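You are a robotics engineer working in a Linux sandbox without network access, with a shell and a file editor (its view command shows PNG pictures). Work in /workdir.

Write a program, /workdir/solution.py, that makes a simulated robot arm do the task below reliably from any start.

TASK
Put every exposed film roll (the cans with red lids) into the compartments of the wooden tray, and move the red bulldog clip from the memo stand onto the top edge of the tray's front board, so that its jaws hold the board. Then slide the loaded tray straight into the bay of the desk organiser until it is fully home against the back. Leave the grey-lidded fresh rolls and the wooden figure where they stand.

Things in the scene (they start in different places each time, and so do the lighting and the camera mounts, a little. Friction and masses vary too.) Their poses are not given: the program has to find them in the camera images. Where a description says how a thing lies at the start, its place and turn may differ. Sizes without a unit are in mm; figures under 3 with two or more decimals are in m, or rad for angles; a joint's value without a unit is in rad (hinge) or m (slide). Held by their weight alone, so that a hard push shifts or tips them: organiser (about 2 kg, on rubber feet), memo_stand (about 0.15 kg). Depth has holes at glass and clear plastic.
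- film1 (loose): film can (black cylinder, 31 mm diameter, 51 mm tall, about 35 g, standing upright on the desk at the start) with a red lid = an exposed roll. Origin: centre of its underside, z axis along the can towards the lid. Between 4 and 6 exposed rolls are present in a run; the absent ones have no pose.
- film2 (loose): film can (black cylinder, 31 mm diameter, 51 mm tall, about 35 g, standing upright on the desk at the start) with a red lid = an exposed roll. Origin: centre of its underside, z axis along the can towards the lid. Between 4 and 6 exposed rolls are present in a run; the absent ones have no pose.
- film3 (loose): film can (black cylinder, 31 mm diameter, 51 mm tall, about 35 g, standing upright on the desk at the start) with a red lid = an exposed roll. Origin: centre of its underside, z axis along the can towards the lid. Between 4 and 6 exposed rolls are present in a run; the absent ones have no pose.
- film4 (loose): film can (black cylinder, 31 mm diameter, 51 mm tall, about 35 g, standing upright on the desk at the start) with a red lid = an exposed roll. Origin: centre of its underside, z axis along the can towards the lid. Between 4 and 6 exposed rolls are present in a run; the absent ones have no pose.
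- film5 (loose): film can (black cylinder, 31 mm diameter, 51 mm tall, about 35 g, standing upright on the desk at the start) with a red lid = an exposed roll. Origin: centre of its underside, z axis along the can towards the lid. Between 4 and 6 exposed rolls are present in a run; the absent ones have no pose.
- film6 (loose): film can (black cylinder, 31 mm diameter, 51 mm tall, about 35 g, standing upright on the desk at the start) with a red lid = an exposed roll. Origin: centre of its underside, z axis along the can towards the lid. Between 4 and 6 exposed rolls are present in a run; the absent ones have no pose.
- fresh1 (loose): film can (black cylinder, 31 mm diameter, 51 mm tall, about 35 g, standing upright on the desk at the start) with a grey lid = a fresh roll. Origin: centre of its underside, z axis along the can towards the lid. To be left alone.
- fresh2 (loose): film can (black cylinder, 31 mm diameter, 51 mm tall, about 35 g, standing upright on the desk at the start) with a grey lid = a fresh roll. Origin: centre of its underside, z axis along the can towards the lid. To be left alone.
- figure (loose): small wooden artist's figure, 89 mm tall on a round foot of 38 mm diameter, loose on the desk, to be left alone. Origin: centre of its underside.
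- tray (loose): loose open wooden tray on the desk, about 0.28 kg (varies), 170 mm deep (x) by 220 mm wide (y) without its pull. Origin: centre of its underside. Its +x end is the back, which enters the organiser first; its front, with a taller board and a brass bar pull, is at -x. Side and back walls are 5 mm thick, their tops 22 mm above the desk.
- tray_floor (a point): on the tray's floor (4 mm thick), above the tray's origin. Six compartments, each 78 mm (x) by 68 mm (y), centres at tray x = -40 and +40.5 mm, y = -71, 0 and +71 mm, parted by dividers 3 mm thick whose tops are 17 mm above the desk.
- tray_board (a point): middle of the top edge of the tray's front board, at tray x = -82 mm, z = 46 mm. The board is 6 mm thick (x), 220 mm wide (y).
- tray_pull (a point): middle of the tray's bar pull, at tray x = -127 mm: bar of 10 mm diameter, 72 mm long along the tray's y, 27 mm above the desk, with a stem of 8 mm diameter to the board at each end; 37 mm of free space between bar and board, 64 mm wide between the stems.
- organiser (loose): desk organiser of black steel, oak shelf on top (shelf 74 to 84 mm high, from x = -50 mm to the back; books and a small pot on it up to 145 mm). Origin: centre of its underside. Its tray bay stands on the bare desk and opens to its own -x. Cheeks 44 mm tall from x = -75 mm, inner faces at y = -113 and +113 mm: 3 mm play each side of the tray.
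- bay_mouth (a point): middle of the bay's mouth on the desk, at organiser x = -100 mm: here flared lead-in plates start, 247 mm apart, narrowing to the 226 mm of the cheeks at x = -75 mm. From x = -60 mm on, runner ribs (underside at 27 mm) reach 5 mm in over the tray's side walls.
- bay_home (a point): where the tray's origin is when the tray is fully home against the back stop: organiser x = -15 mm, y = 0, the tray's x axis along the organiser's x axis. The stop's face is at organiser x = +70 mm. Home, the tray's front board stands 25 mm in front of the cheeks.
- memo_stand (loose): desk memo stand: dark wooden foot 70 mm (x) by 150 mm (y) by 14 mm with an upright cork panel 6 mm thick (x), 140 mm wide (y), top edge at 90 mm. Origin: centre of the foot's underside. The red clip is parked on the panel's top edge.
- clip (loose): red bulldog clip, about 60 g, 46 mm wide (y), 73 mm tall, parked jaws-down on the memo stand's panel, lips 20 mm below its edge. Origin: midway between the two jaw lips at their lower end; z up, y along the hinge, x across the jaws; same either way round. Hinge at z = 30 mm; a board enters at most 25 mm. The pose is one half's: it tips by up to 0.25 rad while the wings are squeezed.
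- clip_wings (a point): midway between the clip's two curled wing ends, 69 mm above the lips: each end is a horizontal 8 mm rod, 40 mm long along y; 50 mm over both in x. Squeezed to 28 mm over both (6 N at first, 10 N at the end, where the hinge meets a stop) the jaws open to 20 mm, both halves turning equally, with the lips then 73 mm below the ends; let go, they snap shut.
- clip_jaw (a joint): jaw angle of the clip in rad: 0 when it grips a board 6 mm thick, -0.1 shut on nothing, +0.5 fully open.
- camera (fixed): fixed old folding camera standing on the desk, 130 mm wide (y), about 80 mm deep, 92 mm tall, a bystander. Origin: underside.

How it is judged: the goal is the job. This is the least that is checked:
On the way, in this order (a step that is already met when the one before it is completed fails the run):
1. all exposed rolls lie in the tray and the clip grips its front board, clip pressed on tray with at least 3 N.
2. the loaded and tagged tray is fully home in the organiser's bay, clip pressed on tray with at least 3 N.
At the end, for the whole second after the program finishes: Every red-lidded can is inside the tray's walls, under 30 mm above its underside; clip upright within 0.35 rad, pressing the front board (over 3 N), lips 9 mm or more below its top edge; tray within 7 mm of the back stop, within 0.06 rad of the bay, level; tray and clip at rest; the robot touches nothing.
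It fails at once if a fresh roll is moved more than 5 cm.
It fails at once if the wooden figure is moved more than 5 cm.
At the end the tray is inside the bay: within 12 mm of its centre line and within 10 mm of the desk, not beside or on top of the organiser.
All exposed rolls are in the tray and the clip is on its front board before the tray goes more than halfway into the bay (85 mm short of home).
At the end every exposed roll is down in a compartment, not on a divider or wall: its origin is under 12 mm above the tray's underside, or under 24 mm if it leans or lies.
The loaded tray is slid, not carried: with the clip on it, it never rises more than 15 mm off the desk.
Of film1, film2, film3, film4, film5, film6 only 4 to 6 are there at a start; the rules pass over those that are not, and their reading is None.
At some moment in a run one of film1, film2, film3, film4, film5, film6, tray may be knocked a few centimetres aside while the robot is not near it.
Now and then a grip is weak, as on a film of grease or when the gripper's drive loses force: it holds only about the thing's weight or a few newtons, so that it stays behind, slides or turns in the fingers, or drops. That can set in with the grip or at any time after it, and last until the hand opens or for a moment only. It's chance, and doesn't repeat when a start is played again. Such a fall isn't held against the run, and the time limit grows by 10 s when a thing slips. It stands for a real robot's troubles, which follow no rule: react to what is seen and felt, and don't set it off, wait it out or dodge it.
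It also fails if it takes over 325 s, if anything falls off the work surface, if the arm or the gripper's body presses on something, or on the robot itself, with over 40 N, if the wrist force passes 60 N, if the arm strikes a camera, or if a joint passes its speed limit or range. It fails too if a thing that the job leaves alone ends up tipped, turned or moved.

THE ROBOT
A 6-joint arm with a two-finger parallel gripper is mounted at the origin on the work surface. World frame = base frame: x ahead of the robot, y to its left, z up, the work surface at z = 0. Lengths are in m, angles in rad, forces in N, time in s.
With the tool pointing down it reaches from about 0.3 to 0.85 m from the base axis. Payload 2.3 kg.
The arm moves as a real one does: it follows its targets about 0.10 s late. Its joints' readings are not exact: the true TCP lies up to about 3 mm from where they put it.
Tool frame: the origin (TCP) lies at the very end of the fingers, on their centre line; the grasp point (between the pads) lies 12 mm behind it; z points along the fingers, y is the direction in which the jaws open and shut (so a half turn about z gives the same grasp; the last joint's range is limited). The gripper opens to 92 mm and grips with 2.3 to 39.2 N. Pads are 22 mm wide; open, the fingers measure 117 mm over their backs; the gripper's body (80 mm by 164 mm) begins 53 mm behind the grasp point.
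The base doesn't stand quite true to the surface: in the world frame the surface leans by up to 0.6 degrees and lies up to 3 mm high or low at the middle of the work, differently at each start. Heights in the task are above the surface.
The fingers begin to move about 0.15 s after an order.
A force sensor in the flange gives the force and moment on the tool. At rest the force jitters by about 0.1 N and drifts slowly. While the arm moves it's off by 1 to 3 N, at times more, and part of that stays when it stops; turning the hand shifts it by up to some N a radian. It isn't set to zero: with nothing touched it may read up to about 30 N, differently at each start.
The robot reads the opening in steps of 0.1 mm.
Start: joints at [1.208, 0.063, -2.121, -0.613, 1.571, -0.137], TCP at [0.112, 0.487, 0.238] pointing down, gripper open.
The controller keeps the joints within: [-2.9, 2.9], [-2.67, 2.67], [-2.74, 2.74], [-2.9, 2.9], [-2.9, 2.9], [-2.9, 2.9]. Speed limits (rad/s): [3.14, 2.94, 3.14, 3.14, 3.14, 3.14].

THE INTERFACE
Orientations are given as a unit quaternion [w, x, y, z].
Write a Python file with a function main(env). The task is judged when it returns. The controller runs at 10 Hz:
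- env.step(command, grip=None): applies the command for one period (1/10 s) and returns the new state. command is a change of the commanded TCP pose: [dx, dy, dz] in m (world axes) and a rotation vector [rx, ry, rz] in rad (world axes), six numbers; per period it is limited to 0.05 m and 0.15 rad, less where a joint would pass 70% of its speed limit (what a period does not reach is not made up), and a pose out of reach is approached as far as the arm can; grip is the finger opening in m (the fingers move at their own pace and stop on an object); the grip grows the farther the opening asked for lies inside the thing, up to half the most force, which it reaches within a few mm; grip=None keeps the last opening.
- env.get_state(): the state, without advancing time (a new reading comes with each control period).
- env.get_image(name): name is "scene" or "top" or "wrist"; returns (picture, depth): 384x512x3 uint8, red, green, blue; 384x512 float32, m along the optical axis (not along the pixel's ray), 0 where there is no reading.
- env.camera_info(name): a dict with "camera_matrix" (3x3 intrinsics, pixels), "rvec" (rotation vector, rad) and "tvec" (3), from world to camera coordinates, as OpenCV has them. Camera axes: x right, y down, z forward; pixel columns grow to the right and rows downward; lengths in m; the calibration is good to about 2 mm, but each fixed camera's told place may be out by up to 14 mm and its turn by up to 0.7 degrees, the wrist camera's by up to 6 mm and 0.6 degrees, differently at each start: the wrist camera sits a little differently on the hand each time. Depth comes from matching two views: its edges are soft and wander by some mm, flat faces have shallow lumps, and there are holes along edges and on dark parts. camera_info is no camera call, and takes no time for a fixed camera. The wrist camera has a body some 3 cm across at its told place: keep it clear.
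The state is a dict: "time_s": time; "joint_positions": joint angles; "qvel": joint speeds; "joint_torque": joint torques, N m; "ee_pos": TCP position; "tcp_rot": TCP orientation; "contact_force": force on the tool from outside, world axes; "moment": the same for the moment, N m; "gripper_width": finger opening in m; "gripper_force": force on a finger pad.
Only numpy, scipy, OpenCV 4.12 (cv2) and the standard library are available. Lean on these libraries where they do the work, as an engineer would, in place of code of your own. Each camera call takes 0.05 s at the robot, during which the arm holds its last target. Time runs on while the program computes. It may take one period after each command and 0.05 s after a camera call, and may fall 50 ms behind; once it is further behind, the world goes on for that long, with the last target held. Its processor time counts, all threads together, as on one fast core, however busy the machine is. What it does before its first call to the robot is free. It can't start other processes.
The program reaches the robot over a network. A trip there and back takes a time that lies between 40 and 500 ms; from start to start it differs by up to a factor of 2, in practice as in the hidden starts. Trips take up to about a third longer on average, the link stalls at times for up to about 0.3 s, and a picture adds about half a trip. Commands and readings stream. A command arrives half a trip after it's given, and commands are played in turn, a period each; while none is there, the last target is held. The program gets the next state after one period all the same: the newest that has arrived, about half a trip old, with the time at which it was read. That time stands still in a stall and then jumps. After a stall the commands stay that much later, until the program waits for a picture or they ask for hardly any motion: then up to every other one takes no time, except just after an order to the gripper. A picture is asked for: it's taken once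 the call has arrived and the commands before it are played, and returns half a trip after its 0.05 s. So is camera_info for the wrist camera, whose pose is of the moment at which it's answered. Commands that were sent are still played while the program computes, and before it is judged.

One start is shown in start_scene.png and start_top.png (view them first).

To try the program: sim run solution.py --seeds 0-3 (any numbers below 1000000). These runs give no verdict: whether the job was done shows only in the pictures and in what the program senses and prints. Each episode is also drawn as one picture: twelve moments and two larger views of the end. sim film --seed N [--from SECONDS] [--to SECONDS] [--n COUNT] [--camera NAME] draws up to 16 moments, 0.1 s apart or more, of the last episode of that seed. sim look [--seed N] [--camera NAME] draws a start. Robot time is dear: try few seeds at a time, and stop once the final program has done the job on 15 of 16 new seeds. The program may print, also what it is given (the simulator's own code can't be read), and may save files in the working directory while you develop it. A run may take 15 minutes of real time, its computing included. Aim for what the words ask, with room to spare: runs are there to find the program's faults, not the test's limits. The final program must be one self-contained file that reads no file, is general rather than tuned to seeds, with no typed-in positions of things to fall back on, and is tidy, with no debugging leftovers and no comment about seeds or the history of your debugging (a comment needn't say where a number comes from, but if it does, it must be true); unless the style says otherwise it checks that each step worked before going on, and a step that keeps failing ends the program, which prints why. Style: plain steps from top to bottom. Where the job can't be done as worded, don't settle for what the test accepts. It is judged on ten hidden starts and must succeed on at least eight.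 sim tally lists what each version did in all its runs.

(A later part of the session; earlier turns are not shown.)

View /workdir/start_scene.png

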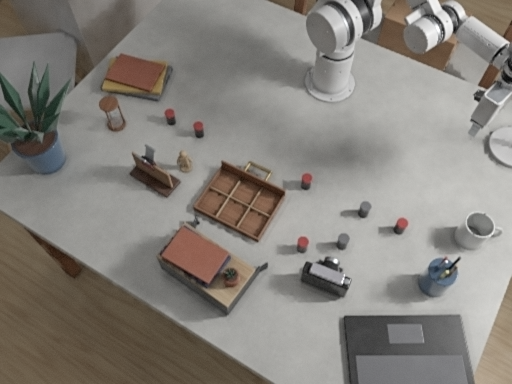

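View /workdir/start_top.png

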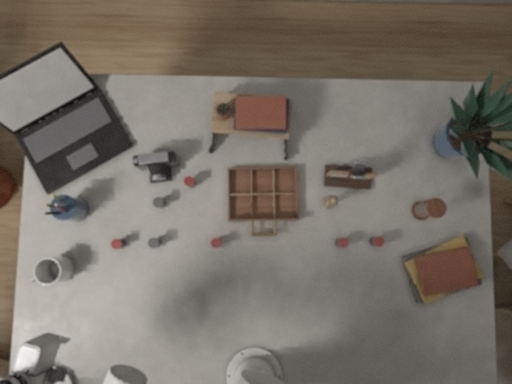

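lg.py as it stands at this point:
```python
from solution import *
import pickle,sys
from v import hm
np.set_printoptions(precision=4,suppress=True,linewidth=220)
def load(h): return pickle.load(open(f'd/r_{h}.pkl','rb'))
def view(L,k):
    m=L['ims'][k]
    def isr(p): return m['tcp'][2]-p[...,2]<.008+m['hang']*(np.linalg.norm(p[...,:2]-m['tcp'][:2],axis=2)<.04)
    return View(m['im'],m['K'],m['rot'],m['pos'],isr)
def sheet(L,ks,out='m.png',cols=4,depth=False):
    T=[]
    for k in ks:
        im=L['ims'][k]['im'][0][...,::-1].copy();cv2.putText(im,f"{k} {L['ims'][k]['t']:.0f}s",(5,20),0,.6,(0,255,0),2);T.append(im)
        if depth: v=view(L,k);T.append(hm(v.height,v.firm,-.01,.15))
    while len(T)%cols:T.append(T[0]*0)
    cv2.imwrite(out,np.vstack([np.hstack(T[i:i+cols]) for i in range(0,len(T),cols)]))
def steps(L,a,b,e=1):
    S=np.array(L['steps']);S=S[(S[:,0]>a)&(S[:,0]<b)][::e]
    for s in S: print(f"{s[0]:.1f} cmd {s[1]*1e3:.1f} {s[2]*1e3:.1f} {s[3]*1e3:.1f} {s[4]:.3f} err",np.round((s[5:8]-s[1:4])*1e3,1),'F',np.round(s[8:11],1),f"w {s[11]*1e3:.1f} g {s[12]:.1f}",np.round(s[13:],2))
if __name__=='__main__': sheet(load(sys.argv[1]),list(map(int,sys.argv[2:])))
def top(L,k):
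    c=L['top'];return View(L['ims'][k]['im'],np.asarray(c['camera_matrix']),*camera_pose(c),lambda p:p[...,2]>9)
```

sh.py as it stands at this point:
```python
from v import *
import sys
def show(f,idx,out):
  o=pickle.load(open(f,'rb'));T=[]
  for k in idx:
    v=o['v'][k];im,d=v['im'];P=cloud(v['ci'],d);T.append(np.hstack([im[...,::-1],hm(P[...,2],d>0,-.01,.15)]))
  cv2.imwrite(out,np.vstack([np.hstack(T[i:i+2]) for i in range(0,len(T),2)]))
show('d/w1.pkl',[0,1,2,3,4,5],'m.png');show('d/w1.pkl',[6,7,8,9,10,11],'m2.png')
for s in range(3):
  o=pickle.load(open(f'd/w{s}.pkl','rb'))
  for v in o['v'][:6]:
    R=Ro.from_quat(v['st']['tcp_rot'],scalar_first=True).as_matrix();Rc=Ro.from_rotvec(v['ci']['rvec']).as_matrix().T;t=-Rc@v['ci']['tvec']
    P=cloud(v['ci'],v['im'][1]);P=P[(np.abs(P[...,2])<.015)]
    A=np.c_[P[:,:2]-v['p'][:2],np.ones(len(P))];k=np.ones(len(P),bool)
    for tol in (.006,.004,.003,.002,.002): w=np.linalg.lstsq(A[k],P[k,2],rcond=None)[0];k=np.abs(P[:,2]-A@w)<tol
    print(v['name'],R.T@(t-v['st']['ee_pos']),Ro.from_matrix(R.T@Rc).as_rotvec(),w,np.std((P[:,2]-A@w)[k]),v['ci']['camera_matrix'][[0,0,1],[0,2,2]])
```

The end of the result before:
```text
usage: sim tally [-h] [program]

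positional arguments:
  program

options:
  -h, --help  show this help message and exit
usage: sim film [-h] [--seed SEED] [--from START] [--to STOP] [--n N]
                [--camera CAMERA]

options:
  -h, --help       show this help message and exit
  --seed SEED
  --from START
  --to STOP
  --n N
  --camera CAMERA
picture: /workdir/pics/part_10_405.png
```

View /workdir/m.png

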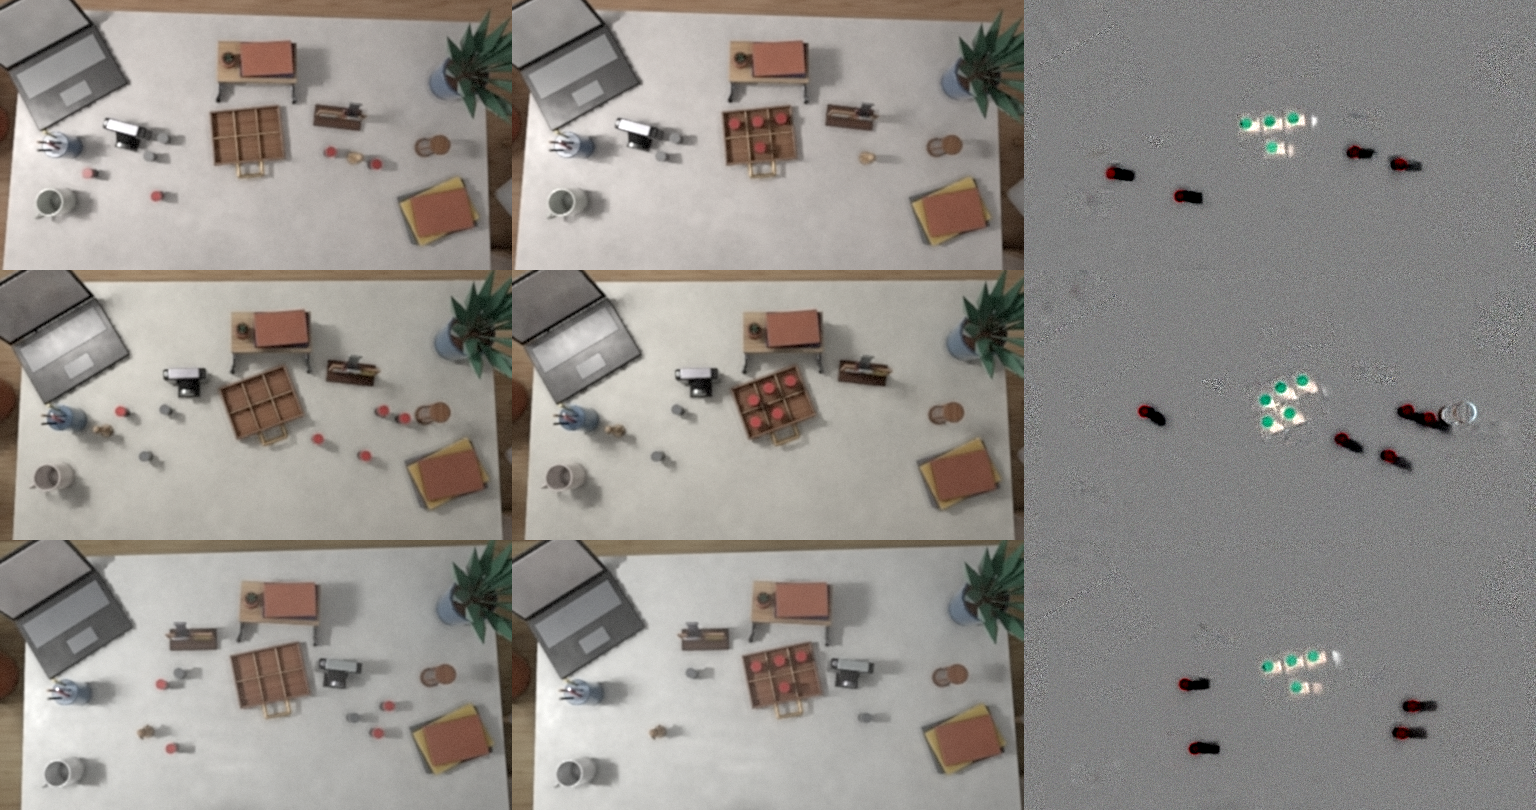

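```bash
cd /workdir && python3 - <<'E'
from lg import *
L=load('f623cc');v=top(L,0)
c=v.cloud(v.valid&(v.height>.03)&(np.linalg.norm(v.xy-[.45,-.52],axis=2)<.09));t=c[c[:,2]>.1]
print('hourglass',t.mean(0),np.percentile(t,[1,50,99],axis=0))
for k,m in enumerate(L['ims']):
    if 'rot' in m and m['tcp'][1]<-.3:
        w=view(L,k);c=w.cloud(w.firm&w.wood&(w.height>.1)&(np.linalg.norm(w.xy-[.45,-.52],axis=2)<.09))
        print(k,m['t'],m['tcp'],m['yaw'],len(c),np.percentile(c,[1,50,99],axis=0).ravel() if len(c) else '',[r.centre for r in find_rolls(w,None,False)])
S=np.array(L['steps']);m=(S[:,2]<-.36)&(S[:,0]<95)
i=np.where(m)[0]
for s in S[i[::3]]: print(np.round(s[0],1),np.round(s[1:5],3),np.round(s[8:11],1),round(s[11],3))
E
```

```bash
cd /workdir && for s in $(seq 400 415); do sim film --seed $s --camera top --from 0 --to 400 --n 2; done; python3 -c "
import cv2,glob;f=sorted(glob.glob('pics/part_*_415.png'))[-1];print(cv2.imread(f).shape)"
```

```text
hourglass [ 0.5011 -0.527   0.1083] [[ 0.4773 -0.5568  0.1008]
 [ 0.5001 -0.5266  0.1085]
 [ 0.5261 -0.499   0.1152]]
10 31.5083 [ 0.3773 -0.3227  0.1848] 9.990179269483796e-05 47 [ 0.4945 -0.5019  0.1002  0.4973 -0.4999  0.1052  0.4992 -0.4986  0.1078] [array([ 0.4994, -0.4465,  0.0259]), array([ 0.3891, -0.3276,  0.0258]), array([ 0.5022, -0.4058,  0.0396])]
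12 45.7333 [ 0.5126 -0.3851  0.187 ] 0.35300297491963756 4382 [ 0.4876 -0.5518  0.1077  0.5149 -0.5234  0.1101  0.5389 -0.496   0.1116] [array([ 0.5258, -0.3841,  0.0258]), array([ 0.5024, -0.4468,  0.0259])]
16 74.575 [ 0.4877 -0.4468  0.1862] 0.35405175246110504 5007 [ 0.4872 -0.5512  0.1085  0.5147 -0.5239  0.1101  0.5388 -0.4972  0.1117] [array([ 0.5027, -0.4473,  0.0258])]
20 98.3833 [ 0.6453 -0.3063  0.2228] 1.449469322152235 0  []
21 99.5833 [ 0.6209 -0.3123  0.1805] 1.4544835372346148 0  []
44.9 [ 0.525 -0.361  0.185  0.353] [-21.7  -5.1  -3.6] 0.04
45.2 [ 0.512 -0.385  0.187  0.353] [-21.4  -5.5  -3.5] 0.04
45.5 [ 0.512 -0.385  0.187  0.353] [-20.1  -5.6  -3.1] 0.04
46.0 [ 0.516 -0.385  0.165  0.353] [-20.6  -5.3  -4.2] 0.044
46.3 [ 0.525 -0.384  0.107  0.353] [-22.1  -5.   -5. ] 0.058
46.6 [ 0.526 -0.384  0.086  0.353] [-21.2  -4.8  -3.6] 0.058
46.9 [ 0.526 -0.384  0.058  0.353] [-20.7  -4.4  -3.2] 0.058
47.2 [ 0.526 -0.384  0.058  0.353] [-21.3  -6.3  -3.9] 0.058
47.5 [ 0.526 -0.384  0.058  0.353] [-20.7  -4.9  -3.6] 0.058
47.8 [ 0.526 -0.384  0.055  0.353] [-20.9  -4.5  -3.7] 0.058
48.1 [ 0.526 -0.384  0.046  0.353] [-21.4  -6.   -3.7] 0.058
48.4 [ 0.526 -0.384  0.036  0.353] [-21.7  -5.   -3.4] 0.058
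48.7 [ 0.526 -0.384  0.034  0.353] [-20.1  -4.9  -4. ] 0.058
49.0 [ 0.526 -0.384  0.034  0.353] [-20.6  -4.5  -4. ] 0.058
49.3 [ 0.526 -0.384  0.034  0.353] [-20.9  -5.4  -4.6] 0.033
49.6 [ 0.526 -0.384  0.034  0.353] [-20.4  -4.5  -4.2] 0.031
49.9 [ 0.526 -0.384  0.068  0.353] [-20.4  -4.7  -1.9] 0.031
50.2 [ 0.526 -0.384  0.094  0.353] [-20.2  -4.9  -3.2] 0.031
50.5 [ 0.526 -0.384  0.162  0.353] [-21.5  -5.   -2. ] 0.031
50.8 [ 0.526 -0.384  0.203  0.353] [-21.4  -4.8  -3.7] 0.031
73.6 [ 0.517 -0.372  0.178  0.353] [-19.7  -4.5  -3.2] 0.04
73.9 [ 0.494 -0.434  0.185  0.353] [-21.1  -3.7  -4. ] 0.04
74.2 [ 0.488 -0.447  0.186  0.353] [-21.3  -4.2  -2.6] 0.04
74.7 [ 0.488 -0.447  0.186  0.354] [-20.7  -5.   -3.2] 0.04
75.0 [ 0.489 -0.447  0.182  0.475] [-21.3  -5.9  -3. ] 0.054
75.3 [ 0.492 -0.447  0.172  0.768] [-19.8  -9.1  -4. ] 0.058
75.6 [ 0.497 -0.447  0.16   1.131] [-15.1 -14.7  -4.4] 0.058
75.9 [ 0.5   -0.447  0.148  1.459] [ -9.7 -19.   -4.1] 0.058
76.2 [ 0.503 -0.447  0.142  1.648] [ -2.4 -20.4  -3.4] 0.058
76.5 [ 0.503 -0.447  0.12   1.663] [ -0.2 -21.2  -4. ] 0.058
76.8 [ 0.503 -0.447  0.064  1.663] [  0.5 -20.7  -3.8] 0.058
77.1 [ 0.503 -0.447  0.058  1.663] [ -0.  -21.6  -3.6] 0.058
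77.4 [ 0.503 -0.447  0.058  1.663] [  0.5 -21.3  -4. ] 0.058
77.7 [ 0.503 -0.447  0.057  1.663] [ -0.5 -21.4  -3.9] 0.058
78.0 [ 0.503 -0.447  0.048  1.663] [ -0.3 -21.   -4.2] 0.058
78.3 [ 0.503 -0.447  0.037  1.663] [ -0.1 -21.5  -3.6] 0.058
78.6 [ 0.503 -0.447  0.034  1.663] [  0.4 -21.3  -3.2] 0.058
78.9 [ 0.503 -0.447  0.034  1.663] [  0.8 -20.7  -3.7] 0.058
79.2 [ 0.503 -0.447  0.034  1.663] [  0.8 -21.   -3.5] 0.033
79.5 [ 0.503 -0.447  0.034  1.663] [  0.6 -21.   -3.7] 0.031
79.8 [ 0.503 -0.447  0.068  1.663] [  0.7 -22.1  -1.2] 0.031
80.0 [ 0.503 -0.447  0.094  1.663] [  0.  -20.5  -5.2] 0.031
80.4 [ 0.503 -0.447  0.162  1.663] [ -0.2 -21.3  -3.4] 0.031
80.7 [ 0.503 -0.447  0.203  1.663] [ -0.3 -21.6  -3.4] 0.031
81.0 [ 0.516 -0.421  0.203  1.679] [ -0.2 -21.   -3. ] 0.031
```

```text
picture: /workdir/pics/part_11_400.png
picture: /workdir/pics/part_12_401.png
picture: /workdir/pics/part_13_402.png
picture: /workdir/pics/part_14_403.png
picture: /workdir/pics/part_15_404.png
picture: /workdir/pics/part_16_405.png
picture: /workdir/pics/part_17_406.png
picture: /workdir/pics/part_18_407.png
picture: /workdir/pics/part_19_408.png
picture: /workdir/pics/part_20_409.png
picture: /workdir/pics/part_21_410.png
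picture: /workdir/pics/part_22_411.png
picture: /workdir/pics/part_23_412.png
picture: /workdir/pics/part_24_413.png
picture: /workdir/pics/part_25_414.png
picture: /workdir/pics/part_26_415.png
(450, 1200, 3)
```

```bash
cd /workdir && python3 - <<'E'
import cv2,glob,numpy as np
T=[]
for s in range(400,416):
    im=cv2.imread(sorted(glob.glob(f'pics/part_*_{s}.png'))[-1]).astype(np.float32);a,b=im[:,:600],im[:,600:]
    d=np.clip(128+cv2.GaussianBlur(a/a.mean()-b/b.mean(),(0,0),.7)*500,0,255)[70:350].astype(np.uint8).copy();cv2.putText(d,str(s),(10,30),0,1,(0,255,0),2);T.append(cv2.resize(d,None,fx=.82,fy=.82))
cv2.imwrite('m.png',np.vstack([np.hstack(T[i:i+4]) for i in range(0,16,4)]))
E
sim film --seed 308 --camera scene --from 76.2 --to 80.5 --n 6; sim film --seed 308 --camera top --from 76.2 --to 80.5 --n 6
```

View /workdir/m.png

```text
picture: /workdir/pics/part_27_308.png
picture: /workdir/pics/part_28_308.png
```

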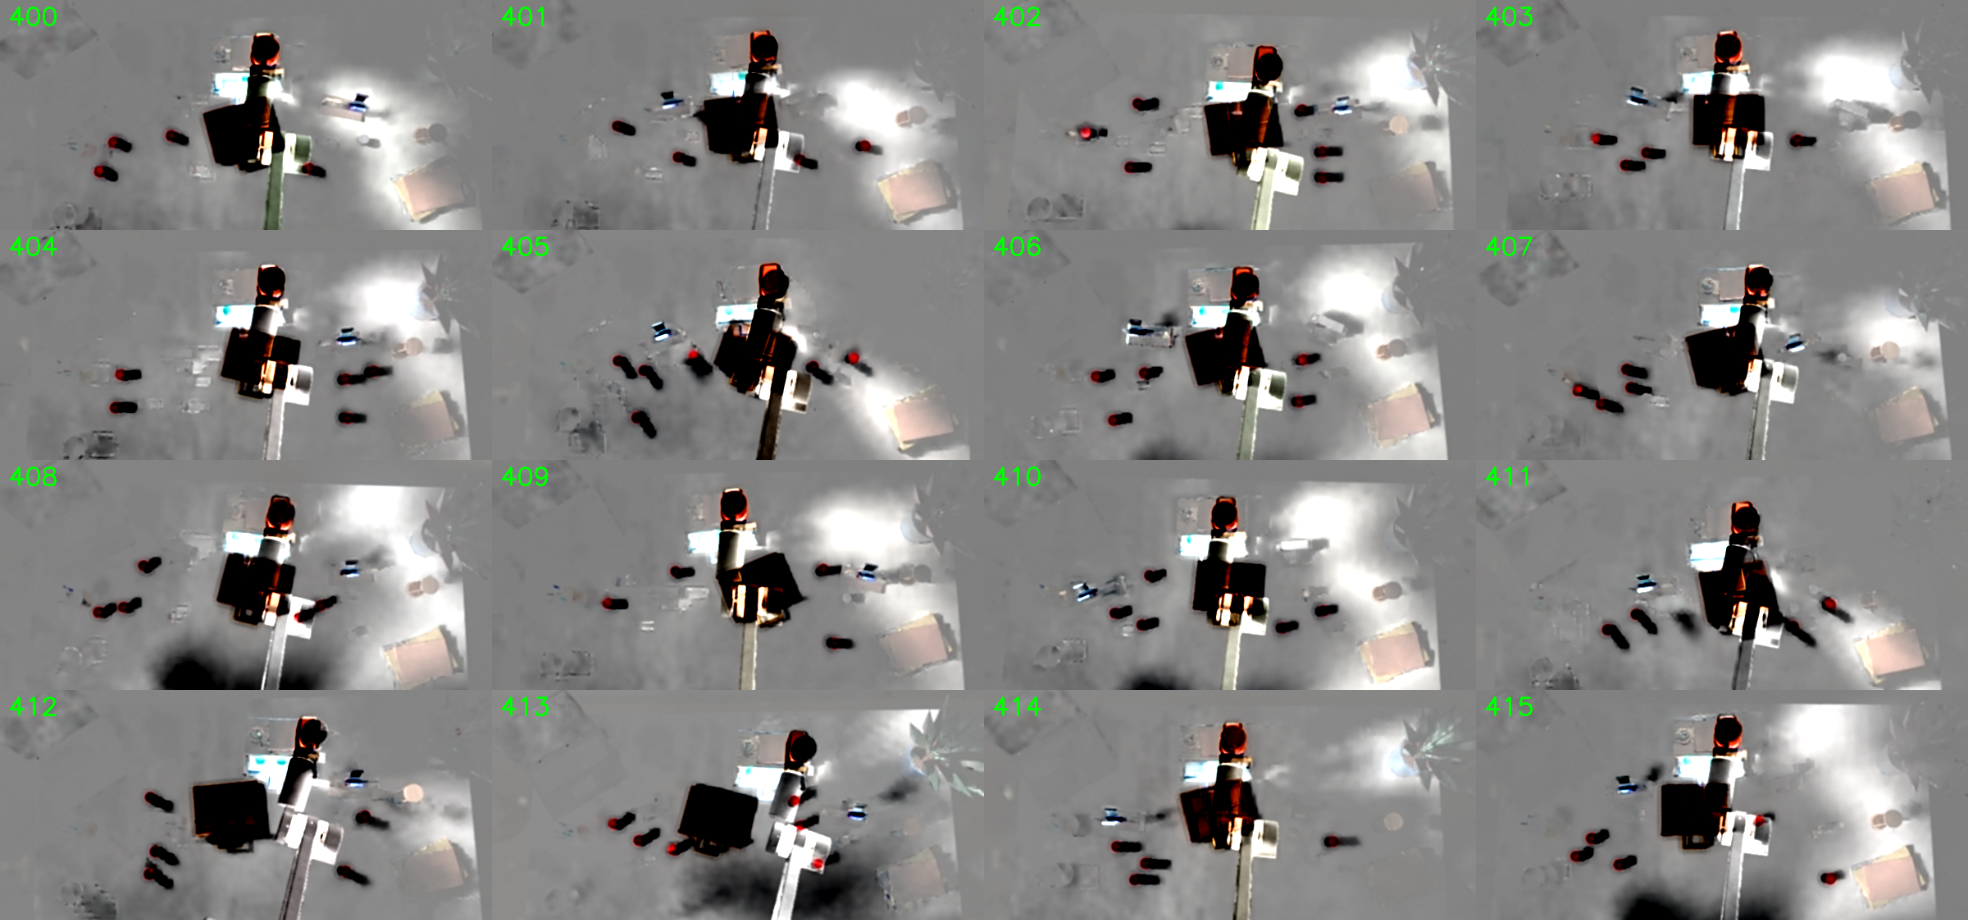

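```bash
cd /workdir && python3 - <<'E'
import cv2,glob,numpy as np
T=[]
for s in range(400,416):
    im=np.log(cv2.imread(sorted(glob.glob(f'pics/part_*_{s}.png'))[-1]).astype(np.float32).mean(2)+10);d=im[:,:600]-im[:,600:]
    d=cv2.GaussianBlur(d,(0,0),.8)-cv2.GaussianBlur(d,(0,0),3)
    d=np.clip(128+d*1500,0,255)[110:340].astype(np.uint8).copy();cv2.putText(d,str(s),(10,30),0,1,255,2);T.append(d)
T+=[T[0]*0]*2
cv2.imwrite('m.png',np.vstack([np.hstack(T[i:i+3]) for i in range(0,18,3)]))
E
```

View /workdir/m.png

View /workdir/pics/part_27_308.png

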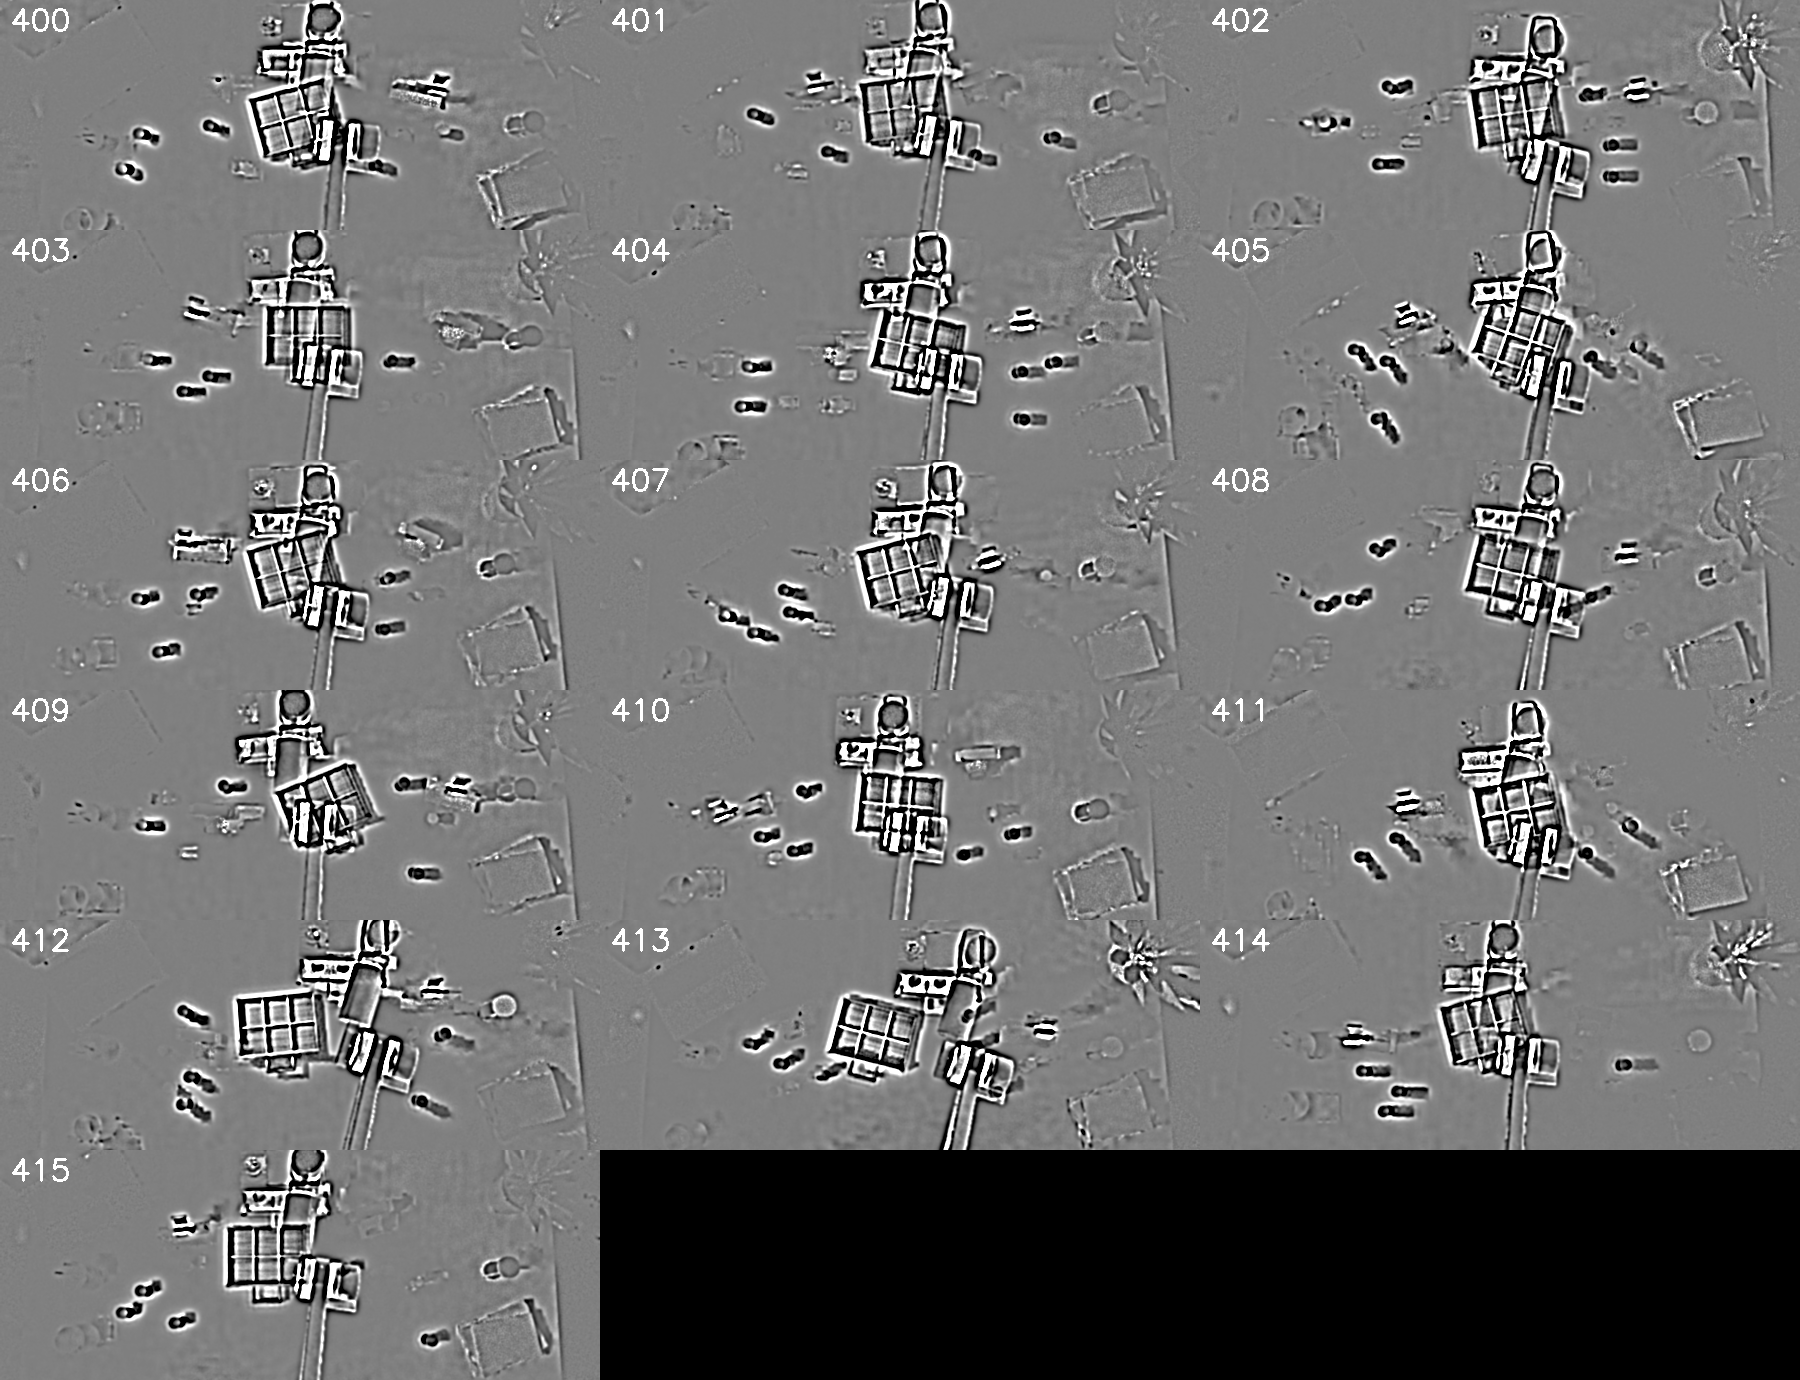

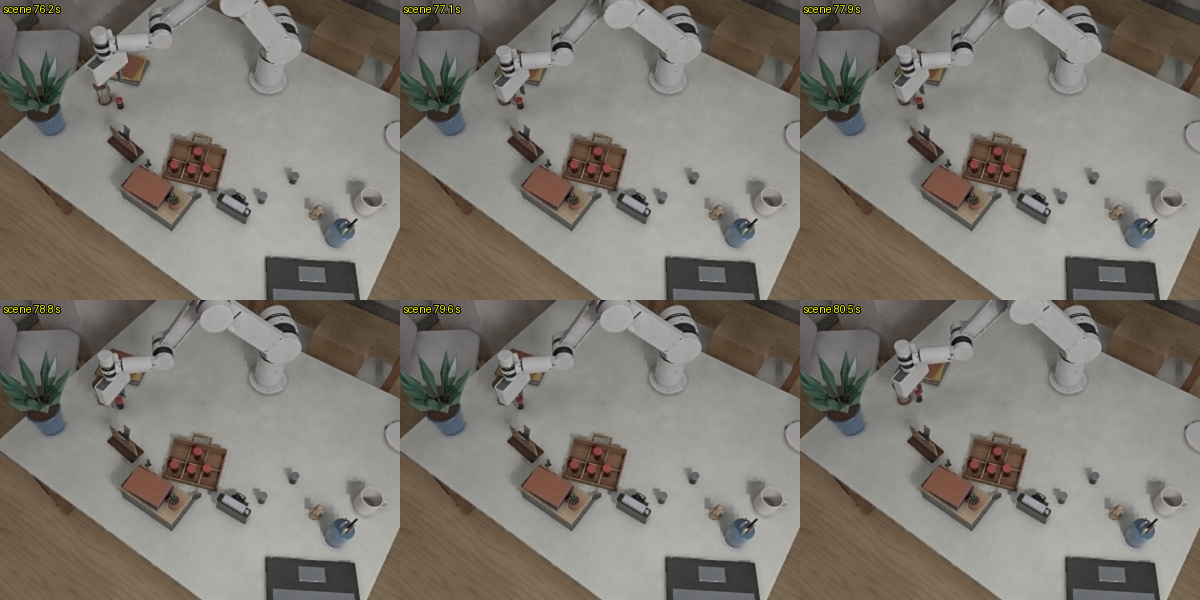

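```bash
cd /workdir && cat > sh.py <<'E'
import cv2,subprocess,numpy as np,sys
def frames(seed,a,b,cam='top'):
    f=subprocess.run(f'sim film --seed {seed} --camera {cam} --from {a} --to {b} --n 2',shell=True,capture_output=True,text=True).stdout.split()[-1]
    im=cv2.imread(f);return im[:,:600],im[:,600:]
def hp(i): 
    g=np.log(i.astype(np.float32).mean(2)+10);return cv2.GaussianBlur(g,(0,0),.8)-cv2.GaussianBlur(g,(0,0),4)
def shift(a,b,box):
    x0,y0,x1,y1=box;A,B=hp(a)[y0:y1,x0:x1],hp(b)[y0:y1,x0:x1]
    try: c,w=cv2.findTransformECC(A,B,np.eye(2,3,dtype=np.float32),cv2.MOTION_EUCLIDEAN,(3,100,1e-5),None,1)
    except cv2.error: return None
    m=np.array([(x1-x0)/2,(y1-y0)/2]);return round(c,2),((w[:,:2]@m+w[:,2]-m)*2.5).round(1),round(float(w[1,0]),3)
E
python3 - <<'E'
from sh import *
T=[]
for seed,box,ts in ((406,(195,186,236,215),(24,32,86,105,110,113,120,160)),(400,(388,185,428,216),(72,95,108,131)),(410,(135,212,180,245),(82,105,119,143))):
    R=[]
    for t in ts:
        a,b=frames(seed,0,t);print(seed,t,shift(a,b,box));c=((box[0]+box[2])//2,(box[1]+box[3])//2)
        if not R: R.append(a[c[1]-50:c[1]+50,c[0]-50:c[0]+50])
        R.append(b[c[1]-50:c[1]+50,c[0]-50:c[0]+50])
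    T.append(np.hstack(R+[R[0]*0]*(9-len(R))))
cv2.imwrite('m.png',cv2.resize(np.vstack(T),None,fx=2.2,fy=2.2,interpolation=cv2.INTER_CUBIC))
for t in (40,60,70,85,92,148):
    a,b=frames(308,0,t);print(308,t,shift(a,b,(495,220,535,255)))
E
```

View /workdir/m.png

```text
406 24 (0.89, array([-4.4, -1.2]), -0.009)
406 32 (0.88, array([-4.5, -1.2]), -0.008)
406 86 (0.86, array([-5. , -1.2]), -0.006)
406 105 (0.84, array([-5.9, -1.2]), 0.025)
406 110 (0.85, array([-6.3, -1.1]), 0.029)
406 113 (0.85, array([-6.8, -1.1]), 0.034)
406 120 (0.96, array([-3.4, -0.8]), 0.029)
406 160 (0.96, array([-3.2, -0.8]), 0.03)
400 72 (1.0, array([-0., -0.]), -0.0)
400 95 (0.99, array([-0.1, -0.1]), -0.002)
400 108 (0.99, array([-0.1, -0.1]), -0.002)
400 131 (0.95, array([0.1, 0.4]), -0.006)
410 82 (0.99, array([ 0.3, -0. ]), 0.002)
410 105 (0.95, array([ 0.5, -0.1]), 0.005)
410 119 (0.95, array([ 0.5, -0.1]), 0.005)
410 143 (0.95, array([ 0.5, -0.1]), 0.005)
308 40 (1.0, array([-0.,  0.]), 0.0)
308 60 (1.0, array([ 0., -0.]), -0.0)
308 70 (1.0, array([ 0., -0.]), -0.0)
308 85 (0.98, array([ 4.1, -0.2]), 0.006)
308 92 (0.98, array([ 4.2, -0.2]), 0.004)
308 148 (0.97, array([3.5, 0.4]), 0.028)
```

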